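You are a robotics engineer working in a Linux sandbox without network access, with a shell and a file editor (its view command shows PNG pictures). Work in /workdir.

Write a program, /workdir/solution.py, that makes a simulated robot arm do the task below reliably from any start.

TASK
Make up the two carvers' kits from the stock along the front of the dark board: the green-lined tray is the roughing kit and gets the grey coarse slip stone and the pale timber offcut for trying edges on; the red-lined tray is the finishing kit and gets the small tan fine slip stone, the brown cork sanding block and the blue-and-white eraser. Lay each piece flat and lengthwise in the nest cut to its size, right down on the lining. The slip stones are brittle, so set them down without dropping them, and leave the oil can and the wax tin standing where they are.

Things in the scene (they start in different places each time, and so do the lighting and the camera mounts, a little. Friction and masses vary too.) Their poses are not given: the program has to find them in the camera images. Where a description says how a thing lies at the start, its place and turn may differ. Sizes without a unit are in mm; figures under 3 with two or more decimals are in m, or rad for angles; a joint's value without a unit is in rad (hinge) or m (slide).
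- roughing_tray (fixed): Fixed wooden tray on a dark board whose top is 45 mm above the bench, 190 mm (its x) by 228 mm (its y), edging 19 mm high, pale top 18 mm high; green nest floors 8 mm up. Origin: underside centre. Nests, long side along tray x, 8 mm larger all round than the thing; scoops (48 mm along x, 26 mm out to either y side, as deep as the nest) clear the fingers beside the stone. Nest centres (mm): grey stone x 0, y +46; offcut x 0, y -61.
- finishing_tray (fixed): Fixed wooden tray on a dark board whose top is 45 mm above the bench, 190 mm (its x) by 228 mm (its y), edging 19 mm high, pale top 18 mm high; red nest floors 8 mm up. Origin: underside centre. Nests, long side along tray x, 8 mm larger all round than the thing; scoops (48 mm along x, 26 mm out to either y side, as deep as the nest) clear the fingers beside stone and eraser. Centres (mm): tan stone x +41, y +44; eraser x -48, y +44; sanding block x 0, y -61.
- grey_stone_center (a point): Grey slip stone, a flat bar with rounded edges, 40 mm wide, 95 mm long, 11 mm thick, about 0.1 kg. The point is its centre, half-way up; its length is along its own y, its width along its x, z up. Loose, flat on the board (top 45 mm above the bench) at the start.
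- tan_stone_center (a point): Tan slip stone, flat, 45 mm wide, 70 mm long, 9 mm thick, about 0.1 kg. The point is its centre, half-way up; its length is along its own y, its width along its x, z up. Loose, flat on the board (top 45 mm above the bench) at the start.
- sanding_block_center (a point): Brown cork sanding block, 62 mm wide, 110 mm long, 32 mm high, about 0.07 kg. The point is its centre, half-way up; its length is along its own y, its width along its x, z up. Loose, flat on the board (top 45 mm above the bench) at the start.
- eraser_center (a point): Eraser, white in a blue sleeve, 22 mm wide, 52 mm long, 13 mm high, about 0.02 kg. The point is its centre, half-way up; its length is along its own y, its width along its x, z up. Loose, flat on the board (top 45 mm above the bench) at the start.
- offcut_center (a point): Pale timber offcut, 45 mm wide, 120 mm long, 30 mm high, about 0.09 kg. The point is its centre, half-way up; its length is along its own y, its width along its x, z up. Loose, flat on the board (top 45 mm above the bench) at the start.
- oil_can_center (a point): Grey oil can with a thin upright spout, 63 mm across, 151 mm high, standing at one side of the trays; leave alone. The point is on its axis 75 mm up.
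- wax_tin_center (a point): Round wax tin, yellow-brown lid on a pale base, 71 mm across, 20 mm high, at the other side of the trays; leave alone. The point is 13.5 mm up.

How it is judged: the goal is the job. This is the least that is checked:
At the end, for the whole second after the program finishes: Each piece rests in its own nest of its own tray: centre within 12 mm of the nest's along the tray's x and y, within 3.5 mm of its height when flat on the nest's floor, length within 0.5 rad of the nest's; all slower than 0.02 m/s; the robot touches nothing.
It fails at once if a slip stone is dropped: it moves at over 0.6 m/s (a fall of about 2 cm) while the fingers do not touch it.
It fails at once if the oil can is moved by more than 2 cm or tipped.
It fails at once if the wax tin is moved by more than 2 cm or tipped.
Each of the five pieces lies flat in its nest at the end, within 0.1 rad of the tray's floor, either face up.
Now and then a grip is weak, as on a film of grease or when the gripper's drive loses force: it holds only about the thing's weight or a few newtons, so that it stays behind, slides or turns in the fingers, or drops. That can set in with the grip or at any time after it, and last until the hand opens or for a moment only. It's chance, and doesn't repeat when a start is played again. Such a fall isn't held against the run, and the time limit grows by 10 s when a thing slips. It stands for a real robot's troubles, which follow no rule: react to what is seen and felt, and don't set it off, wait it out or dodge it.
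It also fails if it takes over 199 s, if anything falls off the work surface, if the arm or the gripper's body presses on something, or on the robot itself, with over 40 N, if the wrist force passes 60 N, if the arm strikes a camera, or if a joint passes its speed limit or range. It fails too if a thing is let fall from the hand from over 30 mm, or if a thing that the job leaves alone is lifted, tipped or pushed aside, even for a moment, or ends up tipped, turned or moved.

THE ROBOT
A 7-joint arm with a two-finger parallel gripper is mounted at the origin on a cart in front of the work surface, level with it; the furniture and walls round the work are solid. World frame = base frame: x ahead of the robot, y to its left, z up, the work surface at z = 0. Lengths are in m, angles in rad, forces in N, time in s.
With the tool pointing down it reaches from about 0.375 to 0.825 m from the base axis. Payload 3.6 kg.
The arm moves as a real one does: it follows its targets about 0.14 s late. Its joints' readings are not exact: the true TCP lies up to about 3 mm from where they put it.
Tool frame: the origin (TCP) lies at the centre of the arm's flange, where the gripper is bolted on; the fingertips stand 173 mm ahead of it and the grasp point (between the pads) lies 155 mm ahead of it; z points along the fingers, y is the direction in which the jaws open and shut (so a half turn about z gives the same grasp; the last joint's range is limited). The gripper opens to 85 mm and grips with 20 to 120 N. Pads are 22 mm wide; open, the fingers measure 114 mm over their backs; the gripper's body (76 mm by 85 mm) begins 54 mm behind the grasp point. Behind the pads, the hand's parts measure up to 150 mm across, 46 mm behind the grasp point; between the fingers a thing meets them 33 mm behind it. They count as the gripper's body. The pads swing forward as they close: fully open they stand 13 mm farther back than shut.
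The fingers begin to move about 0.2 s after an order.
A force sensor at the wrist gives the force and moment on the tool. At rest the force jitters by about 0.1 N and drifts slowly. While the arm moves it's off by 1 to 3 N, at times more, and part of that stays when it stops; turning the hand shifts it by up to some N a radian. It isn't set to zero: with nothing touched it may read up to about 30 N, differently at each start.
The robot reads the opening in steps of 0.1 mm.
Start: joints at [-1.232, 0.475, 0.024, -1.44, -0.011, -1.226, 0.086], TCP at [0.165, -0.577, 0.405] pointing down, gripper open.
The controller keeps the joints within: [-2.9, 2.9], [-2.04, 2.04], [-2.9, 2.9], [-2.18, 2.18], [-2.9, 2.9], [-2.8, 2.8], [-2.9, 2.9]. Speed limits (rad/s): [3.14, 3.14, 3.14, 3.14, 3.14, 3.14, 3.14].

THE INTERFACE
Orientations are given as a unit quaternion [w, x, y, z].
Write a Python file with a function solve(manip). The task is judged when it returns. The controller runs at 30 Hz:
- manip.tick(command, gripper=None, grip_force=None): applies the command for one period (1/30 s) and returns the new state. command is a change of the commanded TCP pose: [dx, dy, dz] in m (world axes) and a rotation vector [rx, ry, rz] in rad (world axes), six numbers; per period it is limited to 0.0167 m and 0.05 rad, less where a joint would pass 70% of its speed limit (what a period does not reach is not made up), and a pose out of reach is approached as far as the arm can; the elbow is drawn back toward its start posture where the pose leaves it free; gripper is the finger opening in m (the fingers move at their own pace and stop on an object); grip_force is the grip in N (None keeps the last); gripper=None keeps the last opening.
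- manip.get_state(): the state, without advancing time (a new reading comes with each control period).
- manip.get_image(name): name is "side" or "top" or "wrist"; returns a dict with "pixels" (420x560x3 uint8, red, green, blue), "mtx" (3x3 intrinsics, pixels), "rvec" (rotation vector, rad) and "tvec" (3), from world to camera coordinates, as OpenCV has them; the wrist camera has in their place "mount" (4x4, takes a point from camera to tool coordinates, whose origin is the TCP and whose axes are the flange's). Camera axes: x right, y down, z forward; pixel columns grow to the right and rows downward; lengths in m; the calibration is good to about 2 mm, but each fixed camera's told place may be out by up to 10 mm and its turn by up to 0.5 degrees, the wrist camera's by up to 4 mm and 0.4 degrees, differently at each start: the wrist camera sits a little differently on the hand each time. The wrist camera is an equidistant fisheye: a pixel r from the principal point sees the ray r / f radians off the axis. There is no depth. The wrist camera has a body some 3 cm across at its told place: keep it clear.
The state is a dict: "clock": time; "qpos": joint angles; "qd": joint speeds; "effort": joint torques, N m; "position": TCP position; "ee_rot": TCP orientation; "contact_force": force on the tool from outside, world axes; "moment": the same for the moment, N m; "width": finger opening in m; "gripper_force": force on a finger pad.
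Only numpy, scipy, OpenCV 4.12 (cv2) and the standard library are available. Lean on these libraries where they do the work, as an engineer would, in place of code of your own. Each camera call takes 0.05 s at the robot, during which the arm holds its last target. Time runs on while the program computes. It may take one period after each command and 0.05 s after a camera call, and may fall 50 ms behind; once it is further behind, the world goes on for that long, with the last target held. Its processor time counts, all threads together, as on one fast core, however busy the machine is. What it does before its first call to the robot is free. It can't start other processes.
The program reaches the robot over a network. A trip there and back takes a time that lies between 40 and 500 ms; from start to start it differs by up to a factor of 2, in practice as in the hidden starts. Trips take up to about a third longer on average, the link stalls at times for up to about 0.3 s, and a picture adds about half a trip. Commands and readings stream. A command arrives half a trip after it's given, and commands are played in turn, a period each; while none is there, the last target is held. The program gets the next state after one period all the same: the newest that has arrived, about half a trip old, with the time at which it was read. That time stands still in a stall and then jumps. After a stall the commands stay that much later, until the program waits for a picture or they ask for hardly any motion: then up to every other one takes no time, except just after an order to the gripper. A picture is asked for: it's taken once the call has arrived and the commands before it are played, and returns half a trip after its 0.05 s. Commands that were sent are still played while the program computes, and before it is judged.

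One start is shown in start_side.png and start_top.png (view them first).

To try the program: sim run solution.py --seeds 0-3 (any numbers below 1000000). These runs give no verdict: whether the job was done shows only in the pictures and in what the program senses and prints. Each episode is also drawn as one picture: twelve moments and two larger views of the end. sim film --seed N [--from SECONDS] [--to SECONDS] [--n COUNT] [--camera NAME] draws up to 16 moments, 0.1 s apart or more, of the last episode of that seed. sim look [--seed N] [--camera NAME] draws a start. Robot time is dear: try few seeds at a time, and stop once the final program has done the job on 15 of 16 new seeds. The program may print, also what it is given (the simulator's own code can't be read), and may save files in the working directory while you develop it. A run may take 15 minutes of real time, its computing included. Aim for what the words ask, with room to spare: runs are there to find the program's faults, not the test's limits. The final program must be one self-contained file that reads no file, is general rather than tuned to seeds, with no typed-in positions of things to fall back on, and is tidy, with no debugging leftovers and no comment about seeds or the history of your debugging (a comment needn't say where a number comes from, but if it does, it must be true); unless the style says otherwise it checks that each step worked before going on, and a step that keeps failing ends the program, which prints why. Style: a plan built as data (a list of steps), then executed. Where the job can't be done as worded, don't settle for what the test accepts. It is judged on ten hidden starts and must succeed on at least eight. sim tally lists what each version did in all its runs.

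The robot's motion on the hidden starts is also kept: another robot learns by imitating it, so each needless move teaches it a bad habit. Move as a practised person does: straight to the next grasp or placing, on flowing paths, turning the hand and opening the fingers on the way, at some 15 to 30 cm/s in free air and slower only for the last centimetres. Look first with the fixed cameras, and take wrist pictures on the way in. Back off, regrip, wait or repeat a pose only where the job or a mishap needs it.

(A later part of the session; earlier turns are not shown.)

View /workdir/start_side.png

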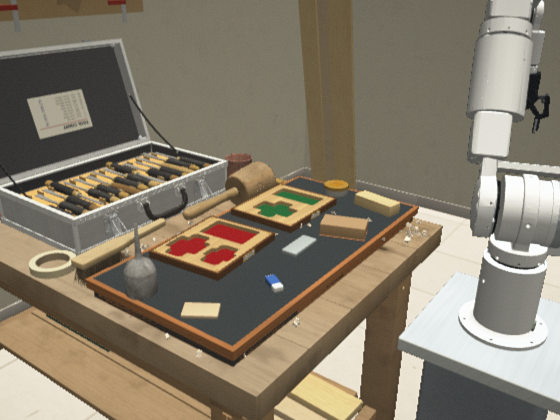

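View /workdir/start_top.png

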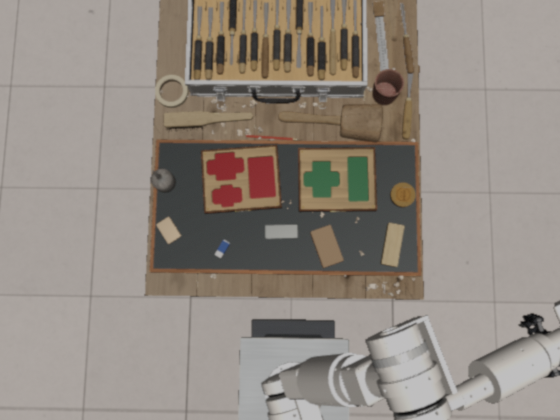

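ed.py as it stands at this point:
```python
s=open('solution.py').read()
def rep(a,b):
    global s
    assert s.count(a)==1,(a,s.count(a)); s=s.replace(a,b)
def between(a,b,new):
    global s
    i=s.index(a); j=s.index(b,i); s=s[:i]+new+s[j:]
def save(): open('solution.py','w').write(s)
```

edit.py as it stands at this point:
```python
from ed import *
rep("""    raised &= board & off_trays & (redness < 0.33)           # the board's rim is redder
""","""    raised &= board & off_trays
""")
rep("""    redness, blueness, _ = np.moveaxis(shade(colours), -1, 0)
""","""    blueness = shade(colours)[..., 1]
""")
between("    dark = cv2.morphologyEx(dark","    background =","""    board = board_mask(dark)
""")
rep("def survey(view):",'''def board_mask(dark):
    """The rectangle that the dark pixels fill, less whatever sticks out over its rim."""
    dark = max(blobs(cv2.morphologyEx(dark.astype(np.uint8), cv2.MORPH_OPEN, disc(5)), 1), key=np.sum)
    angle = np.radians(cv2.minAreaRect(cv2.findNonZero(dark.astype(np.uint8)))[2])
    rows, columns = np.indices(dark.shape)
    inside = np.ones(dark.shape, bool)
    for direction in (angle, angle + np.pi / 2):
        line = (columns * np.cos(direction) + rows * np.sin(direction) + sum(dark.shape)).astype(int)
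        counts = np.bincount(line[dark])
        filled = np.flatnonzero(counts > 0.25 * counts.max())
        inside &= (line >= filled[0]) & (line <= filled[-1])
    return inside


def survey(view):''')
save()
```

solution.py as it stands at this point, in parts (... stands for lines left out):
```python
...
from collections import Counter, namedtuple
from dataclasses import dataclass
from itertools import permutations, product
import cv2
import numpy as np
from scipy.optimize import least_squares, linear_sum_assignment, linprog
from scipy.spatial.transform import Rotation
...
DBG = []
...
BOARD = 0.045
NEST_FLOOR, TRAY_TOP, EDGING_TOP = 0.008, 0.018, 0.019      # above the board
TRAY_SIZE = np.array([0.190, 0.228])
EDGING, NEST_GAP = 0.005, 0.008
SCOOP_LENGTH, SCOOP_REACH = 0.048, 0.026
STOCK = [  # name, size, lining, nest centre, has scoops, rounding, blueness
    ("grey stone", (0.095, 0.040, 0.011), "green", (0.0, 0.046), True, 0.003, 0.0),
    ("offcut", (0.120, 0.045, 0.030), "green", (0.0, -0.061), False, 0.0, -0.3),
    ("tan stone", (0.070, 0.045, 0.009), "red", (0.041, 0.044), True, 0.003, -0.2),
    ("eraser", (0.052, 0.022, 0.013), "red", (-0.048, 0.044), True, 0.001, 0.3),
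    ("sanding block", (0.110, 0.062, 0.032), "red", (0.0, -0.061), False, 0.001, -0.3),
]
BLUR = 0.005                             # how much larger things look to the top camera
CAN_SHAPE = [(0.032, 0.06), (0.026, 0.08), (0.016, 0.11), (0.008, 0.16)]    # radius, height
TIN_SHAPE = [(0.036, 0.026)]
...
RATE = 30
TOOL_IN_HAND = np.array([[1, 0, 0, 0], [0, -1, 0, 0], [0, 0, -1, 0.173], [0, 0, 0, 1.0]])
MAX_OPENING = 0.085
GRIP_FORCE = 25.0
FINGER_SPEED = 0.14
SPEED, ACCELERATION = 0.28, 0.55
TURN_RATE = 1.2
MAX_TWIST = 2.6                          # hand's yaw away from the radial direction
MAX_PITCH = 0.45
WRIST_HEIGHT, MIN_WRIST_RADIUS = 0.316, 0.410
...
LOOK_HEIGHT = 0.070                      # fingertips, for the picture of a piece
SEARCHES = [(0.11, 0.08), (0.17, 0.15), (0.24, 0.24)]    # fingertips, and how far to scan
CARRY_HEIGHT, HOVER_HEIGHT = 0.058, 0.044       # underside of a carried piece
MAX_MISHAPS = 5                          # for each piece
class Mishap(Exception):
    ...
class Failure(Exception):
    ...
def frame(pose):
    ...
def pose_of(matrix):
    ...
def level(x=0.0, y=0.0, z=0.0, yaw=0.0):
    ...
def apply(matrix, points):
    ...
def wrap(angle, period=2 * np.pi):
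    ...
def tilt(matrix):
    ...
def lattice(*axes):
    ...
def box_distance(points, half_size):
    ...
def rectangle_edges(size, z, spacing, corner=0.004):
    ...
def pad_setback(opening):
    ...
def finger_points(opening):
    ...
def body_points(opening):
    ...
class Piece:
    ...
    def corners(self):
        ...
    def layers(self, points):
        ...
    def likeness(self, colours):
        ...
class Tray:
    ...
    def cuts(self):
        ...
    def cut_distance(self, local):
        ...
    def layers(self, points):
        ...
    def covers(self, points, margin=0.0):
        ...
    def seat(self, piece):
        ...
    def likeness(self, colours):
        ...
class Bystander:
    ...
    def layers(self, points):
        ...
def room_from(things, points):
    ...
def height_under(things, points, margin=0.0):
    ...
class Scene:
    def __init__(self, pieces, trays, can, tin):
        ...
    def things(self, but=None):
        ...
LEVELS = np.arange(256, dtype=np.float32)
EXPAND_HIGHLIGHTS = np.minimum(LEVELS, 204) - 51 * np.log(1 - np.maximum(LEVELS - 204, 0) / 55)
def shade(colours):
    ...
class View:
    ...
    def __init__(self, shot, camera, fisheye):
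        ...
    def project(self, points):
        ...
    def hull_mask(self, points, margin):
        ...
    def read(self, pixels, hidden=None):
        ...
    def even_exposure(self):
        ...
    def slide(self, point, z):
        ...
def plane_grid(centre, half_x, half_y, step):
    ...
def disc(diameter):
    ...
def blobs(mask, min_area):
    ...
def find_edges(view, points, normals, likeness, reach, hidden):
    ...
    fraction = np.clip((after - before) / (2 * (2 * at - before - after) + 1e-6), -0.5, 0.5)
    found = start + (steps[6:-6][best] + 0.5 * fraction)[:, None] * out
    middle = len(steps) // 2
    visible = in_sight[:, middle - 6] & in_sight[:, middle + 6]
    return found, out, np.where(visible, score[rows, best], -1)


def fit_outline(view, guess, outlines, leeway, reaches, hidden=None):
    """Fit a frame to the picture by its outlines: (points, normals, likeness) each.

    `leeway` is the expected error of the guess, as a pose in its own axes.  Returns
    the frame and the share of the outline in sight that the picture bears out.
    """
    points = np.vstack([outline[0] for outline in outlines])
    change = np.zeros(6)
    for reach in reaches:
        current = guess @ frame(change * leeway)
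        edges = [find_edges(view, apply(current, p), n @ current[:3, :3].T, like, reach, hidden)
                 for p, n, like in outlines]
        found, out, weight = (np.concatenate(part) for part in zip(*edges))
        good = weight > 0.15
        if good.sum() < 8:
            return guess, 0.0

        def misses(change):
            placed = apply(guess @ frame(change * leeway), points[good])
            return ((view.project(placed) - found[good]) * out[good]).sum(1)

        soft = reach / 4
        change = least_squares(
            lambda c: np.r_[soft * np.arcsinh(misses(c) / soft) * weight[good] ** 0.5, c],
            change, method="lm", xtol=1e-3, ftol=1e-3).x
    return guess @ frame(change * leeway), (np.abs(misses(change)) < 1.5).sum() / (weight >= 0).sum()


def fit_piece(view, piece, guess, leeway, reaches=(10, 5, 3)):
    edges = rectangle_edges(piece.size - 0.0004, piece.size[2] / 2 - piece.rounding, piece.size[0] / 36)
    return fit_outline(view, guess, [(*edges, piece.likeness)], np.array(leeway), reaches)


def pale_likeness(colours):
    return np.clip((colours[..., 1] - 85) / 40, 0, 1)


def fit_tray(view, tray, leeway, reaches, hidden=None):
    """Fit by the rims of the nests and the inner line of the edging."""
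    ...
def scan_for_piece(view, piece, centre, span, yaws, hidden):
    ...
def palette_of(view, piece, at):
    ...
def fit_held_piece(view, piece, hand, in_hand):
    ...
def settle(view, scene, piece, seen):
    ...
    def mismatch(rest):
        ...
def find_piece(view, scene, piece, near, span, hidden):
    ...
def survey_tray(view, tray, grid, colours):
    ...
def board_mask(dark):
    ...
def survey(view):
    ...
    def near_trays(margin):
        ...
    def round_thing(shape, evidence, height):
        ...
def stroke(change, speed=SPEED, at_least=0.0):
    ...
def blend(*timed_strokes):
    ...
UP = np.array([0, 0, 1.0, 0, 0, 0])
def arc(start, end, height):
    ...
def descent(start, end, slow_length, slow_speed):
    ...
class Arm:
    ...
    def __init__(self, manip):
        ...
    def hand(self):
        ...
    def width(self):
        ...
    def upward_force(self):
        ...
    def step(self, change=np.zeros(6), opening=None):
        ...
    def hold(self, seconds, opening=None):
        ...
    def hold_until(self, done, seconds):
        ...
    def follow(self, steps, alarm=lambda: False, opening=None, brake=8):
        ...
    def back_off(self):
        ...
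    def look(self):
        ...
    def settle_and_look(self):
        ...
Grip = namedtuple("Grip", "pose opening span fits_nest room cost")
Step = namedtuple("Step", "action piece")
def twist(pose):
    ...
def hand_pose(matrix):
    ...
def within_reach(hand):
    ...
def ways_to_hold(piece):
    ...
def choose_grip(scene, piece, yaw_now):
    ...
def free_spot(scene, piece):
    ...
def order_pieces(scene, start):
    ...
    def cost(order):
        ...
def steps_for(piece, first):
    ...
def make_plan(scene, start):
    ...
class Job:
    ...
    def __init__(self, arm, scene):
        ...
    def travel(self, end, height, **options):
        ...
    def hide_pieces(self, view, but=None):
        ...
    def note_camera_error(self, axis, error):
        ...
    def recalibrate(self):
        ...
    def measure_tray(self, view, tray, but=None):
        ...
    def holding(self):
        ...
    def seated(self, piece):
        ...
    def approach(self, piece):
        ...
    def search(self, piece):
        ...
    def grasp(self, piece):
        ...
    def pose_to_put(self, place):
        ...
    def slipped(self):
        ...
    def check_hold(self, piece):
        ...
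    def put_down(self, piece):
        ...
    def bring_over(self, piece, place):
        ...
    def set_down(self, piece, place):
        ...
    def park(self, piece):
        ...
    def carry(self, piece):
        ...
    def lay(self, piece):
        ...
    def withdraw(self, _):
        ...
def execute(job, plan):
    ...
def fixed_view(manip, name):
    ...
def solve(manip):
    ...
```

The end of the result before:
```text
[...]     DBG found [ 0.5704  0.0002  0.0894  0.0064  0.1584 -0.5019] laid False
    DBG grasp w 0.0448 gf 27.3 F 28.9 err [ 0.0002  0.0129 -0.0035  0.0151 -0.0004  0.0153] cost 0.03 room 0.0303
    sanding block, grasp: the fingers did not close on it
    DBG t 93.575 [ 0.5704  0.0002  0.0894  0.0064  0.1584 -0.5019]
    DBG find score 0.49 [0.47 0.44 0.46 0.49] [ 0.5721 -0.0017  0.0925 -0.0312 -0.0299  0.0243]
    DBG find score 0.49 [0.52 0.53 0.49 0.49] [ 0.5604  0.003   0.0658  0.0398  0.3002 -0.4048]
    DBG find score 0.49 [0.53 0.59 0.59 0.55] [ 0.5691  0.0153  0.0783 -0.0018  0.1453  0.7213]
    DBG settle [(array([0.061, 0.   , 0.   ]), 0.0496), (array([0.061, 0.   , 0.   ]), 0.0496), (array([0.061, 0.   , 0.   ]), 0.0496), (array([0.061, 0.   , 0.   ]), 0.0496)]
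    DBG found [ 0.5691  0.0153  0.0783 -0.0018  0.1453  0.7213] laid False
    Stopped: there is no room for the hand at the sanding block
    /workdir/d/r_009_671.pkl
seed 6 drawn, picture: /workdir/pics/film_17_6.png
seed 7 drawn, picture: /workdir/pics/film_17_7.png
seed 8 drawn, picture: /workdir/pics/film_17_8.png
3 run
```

```bash
cd /workdir; python3 - <<'E'
import pickle,glob,cv2,numpy as np
def pick(r,ts):
    L=pickle.load(open(glob.glob(f'd/r_{r:03d}*')[0],'rb'));o=[]
    for t in ts:
        i=int(np.argmin([abs(s[2]['clock']-t) for s in L['shots']]));im=L['shots'][i][1]['pixels'][...,::-1].copy()
        F=[f for f in L['fits'] if f[0]==i and len(f[1])<135]
        if F:
            f=max(F,key=lambda f:f[3]);cv2.drawContours(im,cv2.findContours(np.unpackbits(f[4]).reshape(420,560),1,2)[0],-1,(255,128,0),1)
            for p in f[2]: cv2.circle(im,tuple(np.round(p*8).astype(int)),5,(255,0,255),-1,16,3)
        o.append(cv2.putText(im,f"{r}:{i} {L['shots'][i][2]['clock']:.1f}",(5,20),0,.6,(255,255,0),2))
    return o
o=pick(8,[29.5,37.5,76.5,78.5,81.1])+pick(7,[18.4])+pick(9,[27,33,72,74,81,99])
cv2.imwrite('m.png',np.vstack([np.hstack(o[i:i+3]) for i in range(0,12,3)]))
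E
```

View /workdir/m.png

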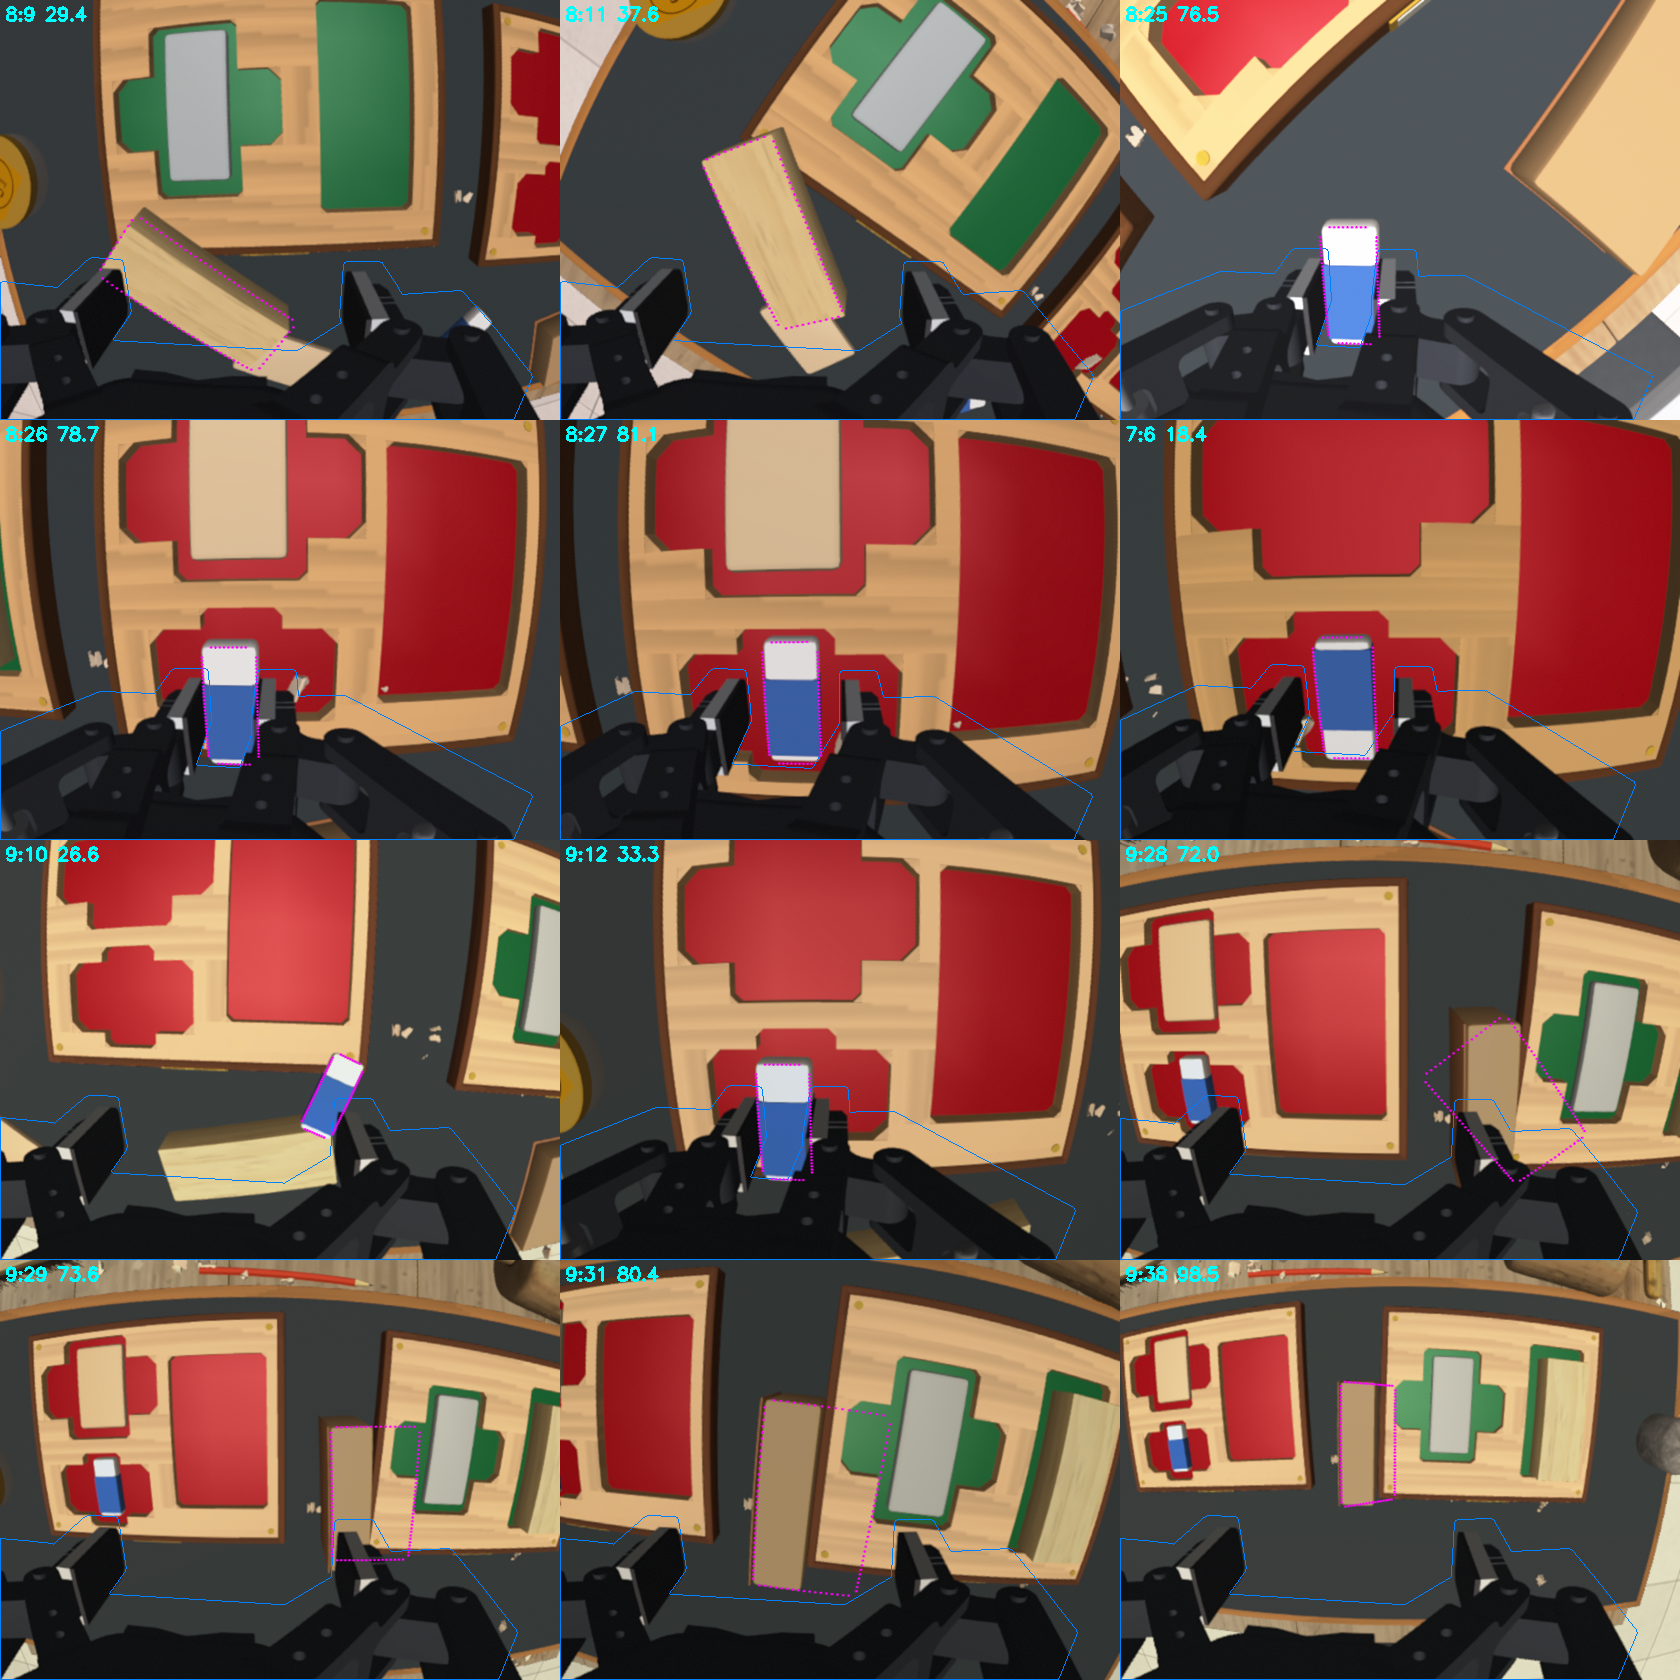

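```bash
cd /workdir; cat > edit.py <<'E'
from ed import *
between("def fit_outline","def pale_likeness",'''def fit_outline(view, guess, outlines, leeway, reaches, hidden=None, halo=0.0):
    """Fit a frame to the picture by its outlines: (points, normals, likeness) each.

    `leeway` is the expected error of the guess, as a pose in its own axes, and `halo`
    that of all the edges alike, outwards in pixels.  Returns the frame and the share
    of the outline in sight that the picture bears out.
    """
    points = np.vstack([outline[0] for outline in outlines])
    change = np.zeros(7)

    def changed(change):
        return guess @ frame(change[:6] * leeway)

    def misses(change):
        shown = view.project(apply(changed(change), points[good]))
        return ((shown - found[good]) * out[good]).sum(1) + halo * change[6]

    for reach in reaches:
        current = changed(change)
        edges = [find_edges(view, apply(current, p), n @ current[:3, :3].T, like, reach, hidden)
                 for p, n, like in outlines]
        found, out, weight = (np.concatenate(part) for part in zip(*edges))
        good = weight > 0.15
        if good.sum() < 8:
            return guess, 0.0
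        soft = reach / 4
        change = least_squares(
            lambda c: np.r_[soft * np.arcsinh(misses(c) / soft) * weight[good] ** 0.5, c],
            change, method="lm", xtol=1e-3, ftol=1e-3).x
    return changed(change), (np.abs(misses(change)) < 1.5).sum() / (weight >= 0).sum()


def fit_piece(view, piece, guess, leeway, reaches=(10, 5, 3), halo=0.0):
    edges = rectangle_edges(piece.size - 0.0004, piece.size[2] / 2 - piece.rounding, piece.size[0] / 36)
    return fit_outline(view, guess, [(*edges, piece.likeness)], np.array(leeway), reaches, halo=halo)


''')
save()
E
python3 edit.py; cat > slip.py <<'E'
import pickle,glob,numpy as np,solution as S
np.set_printoptions(precision=1,suppress=True,linewidth=200)
class M:
    def __init__(s,sh): s.sh=sh
    def get_image(s,n): return s.sh[1]
    def get_state(s): return dict(s.sh[2],qd=np.zeros(7))
def view(sh):
    a=S.Arm(M(sh)); return a.look(),a.hand()
res={}
for f in sorted(glob.glob('d/r_*')):
    L=pickle.load(open(f,'rb'));sh=L['shots']
    for i in range(1,len(sh)-1):
        a,b=sh[i][2],sh[i+1][2]
        if min(a['gripper_force'],b['gripper_force'])<15 or abs(a['width']-b['width'])>.001 or a['width']<.01: continue
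        k=int(np.argmin([abs(a['width']-w) for w in(.0392,.0444,.0441,.0207,.062)]))
        st=S.STOCK[k];p=S.Piece(st[0],np.array(st[1]),*st[2:])
        v,h=view(sh[i]);v2,h2=view(sh[i+1])
        g=h@S.level(z=S.pad_setback(p.size[1])+p.size[2]/2-(.002 if p.scooped else .014))
        p.palette=S.palette_of(v,p,g)
        row=[]
        for halo,lx in((0,.004),(0,.0007),(.3,.0007),(.3,.0002),(1,.0002)):
            s,u=S.fit_piece(v,p,g,(.004,.004,.003,.03,.03,.03),(14,6,3),halo);s=np.linalg.inv(h)@s
            s2,u2=S.fit_piece(v2,p,h2@s,(lx,.0002,.004,.005,.1,.003),(12,5,3),halo);s2=np.linalg.inv(h2)@s2
            row+=[(s2-s)[2,3]*1e3,S.tilt(s2@np.linalg.inv(s))*100,u2*10]
        if u>.8: res.setdefault(st[0],[]).append(row)
for k,r in res.items(): print(k);print(np.array(r))
E
python3 slip.py
```

```text
sanding block
[[ 0.   0.5  9.8 -0.1  0.   9.8 -0.2  0.1  9.8 -0.3  0.2  9.8 -0.3  0.2  9.8]
 [-0.2  0.2  8.8 -0.4  0.3  9.  -0.4  0.3  9.  -0.4  0.3  9.  -0.6  0.5  9. ]
 [-0.5  0.7  9.8 -0.5  0.8  9.8 -0.7  1.   9.8 -0.5  0.6  9.8 -0.9  0.9 10. ]
 [-0.4  0.2 10.  -0.4  0.  10.  -0.4  0.1 10.  -0.4  0.2 10.  -0.2  0.  10. ]
 [-0.3  0.  10.  -0.4  0.3 10.  -0.5  0.4 10.  -0.6  0.7 10.  -0.7  0.8 10. ]
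 [-0.   0.6 10.   0.   0.5 10.  -0.   0.5 10.   0.1  0.2 10.  -0.1  0.3 10. ]
 [-0.3  0.1  9.7 -0.3  0.1  9.7 -0.2  0.1  9.7 -0.2  0.1  9.7  0.1  0.5  9.7]]
tan stone
[[ 0.1  1.6 10.   0.1  1.5 10.   0.1  1.5 10.   0.2  1.3 10.   0.3  1.5 10. ]
 [-0.9  1.9 10.  -0.9  2.  10.  -0.9  1.9 10.  -0.9  1.9 10.  -0.9  1.9 10. ]
 [-0.1  1.   9.8  0.   0.6  9.8  0.4  0.4  9.8  1.   8.5  8.3  3.5  1.8  9.8]
 [ 0.1  2.  10.   0.1  1.9 10.   0.1  1.9 10.   0.2  1.7 10.   0.3  1.7 10. ]
 [-0.9  1.4 10.  -0.9  1.5 10.  -0.9  1.5 10.  -0.8  1.8 10.  -0.8  1.9 10. ]
 [-0.7  1.3 10.  -0.7  1.4 10.  -0.7  1.3 10.  -0.7  1.5 10.  -0.6  1.3 10. ]
 [ 0.5  1.7 10.   0.5  1.5 10.   0.3  1.5 10.   0.   1.  10.  -0.3  1.9 10. ]
 [ 0.5  3.4 10.   0.5  3.4 10.   0.5  3.4 10.   0.7  2.8 10.   0.8  3.  10. ]]
grey stone
[[ 0.4  0.4 10.   0.4  0.4 10.   0.4  0.3 10.   0.4  0.1 10.   0.4  0.  10. ]
 [-1.   0.8 10.  -1.   0.9 10.  -1.1  0.7 10.  -1.   0.9 10.  -0.9  0.7 10. ]
 [-0.4  0.6 10.  -0.5  1.2 10.  -0.1  0.8 10.   0.3  6.3 10.   2.6  2.5  8.2]
 [-0.   0.2 10.   0.   0.3 10.  -0.1  0.3 10.  -0.   0.2 10.  -0.   0.3 10. ]
 [-4.6  1.2 10.  -4.5  1.2 10.  -4.5  1.3 10.  -4.   2.5 10.  -3.2  1.7 10. ]
 [-0.8  0.8 10.  -0.8  0.9 10.  -0.8  0.8 10.  -0.8  1.  10.  -0.6  0.6 10. ]
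 [-0.1  1.1 10.  -0.1  1.  10.  -0.1  1.  10.  -0.2  0.8 10.  -0.3  1.  10. ]
 [ 0.5  1.1 10.   0.5  1.1 10.   0.4  1.3 10.   0.4  0.8 10.   0.3  0.7 10. ]]
offcut
[[ 0.2  2.5 10.  -0.5  1.  10.  -0.5  1.  10.  -1.4  0.9 10.  -0.9  0.4 10. ]
 [-0.8  0.1 10.  -0.8  0.  10.  -0.9  0.  10.  -0.9  0.1 10.  -0.9  0.1 10. ]
 [-0.5  0.4 10.  -0.5  0.1 10.  -0.5  0.2 10.  -0.6  0.5 10.  -0.2  3.2  9.7]
 [ 0.   0.  10.   0.   0.1 10.   0.   0.  10.   0.   0.1 10.   0.1  0.  10. ]
 [-0.7  0.5  9.7 -1.   0.2  9.2 -0.8  0.2  9.4 -0.7  0.   9.7 -0.7  0.   9.7]
 [-0.2  0.1 10.  -0.2  0.1 10.  -0.1  0.1 10.  -0.2  0.1 10.  -0.3  0.4 10. ]
 [-0.1  0.6 10.  -0.1  0.5 10.  -0.1  0.5 10.  -0.3  0.5 10.  -0.4  0.5 10. ]
 [-4.   1.2 10.  -4.1  0.9 10.  -4.   0.9 10.  -4.1  0.2 10.  -3.8  0.3 10. ]]
eraser
[[-0.1  0.1  9.4 -0.1  0.1  9.4 -0.2  0.2  9.4 -0.1  0.3  9.4 -0.2  0.6  9.4]
 [ 0.3  0.3 10.   0.2  0.2 10.   0.2  0.3 10.   0.   0.2 10.  -0.   0.5 10. ]
 [-0.1  0.4 10.  -0.1  0.3 10.  -0.1  0.3 10.   0.   0.2 10.   0.   0.2 10. ]
 [-0.1  0.   9.7 -0.1  0.   9.7 -0.2  0.5  9.4 -0.   0.7  9.4 -0.2  1.8  9.7]
 [-0.2  0.2  9.4 -0.   0.3  9.4  0.3  0.2  9.3  0.1  0.3  9.3 -0.1  0.5  9.4]
 [-1.6  7.9 10.  -0.5  1.8  8.6 -0.4  2.3 10.   0.   0.  10.   0.3  0.7 10. ]
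 [-3.2  6.1  9.4 -0.9  2.4  8.2 -1.2  3.9  9.4  0.   1.1  8.2  0.2  1.   9. ]]
```

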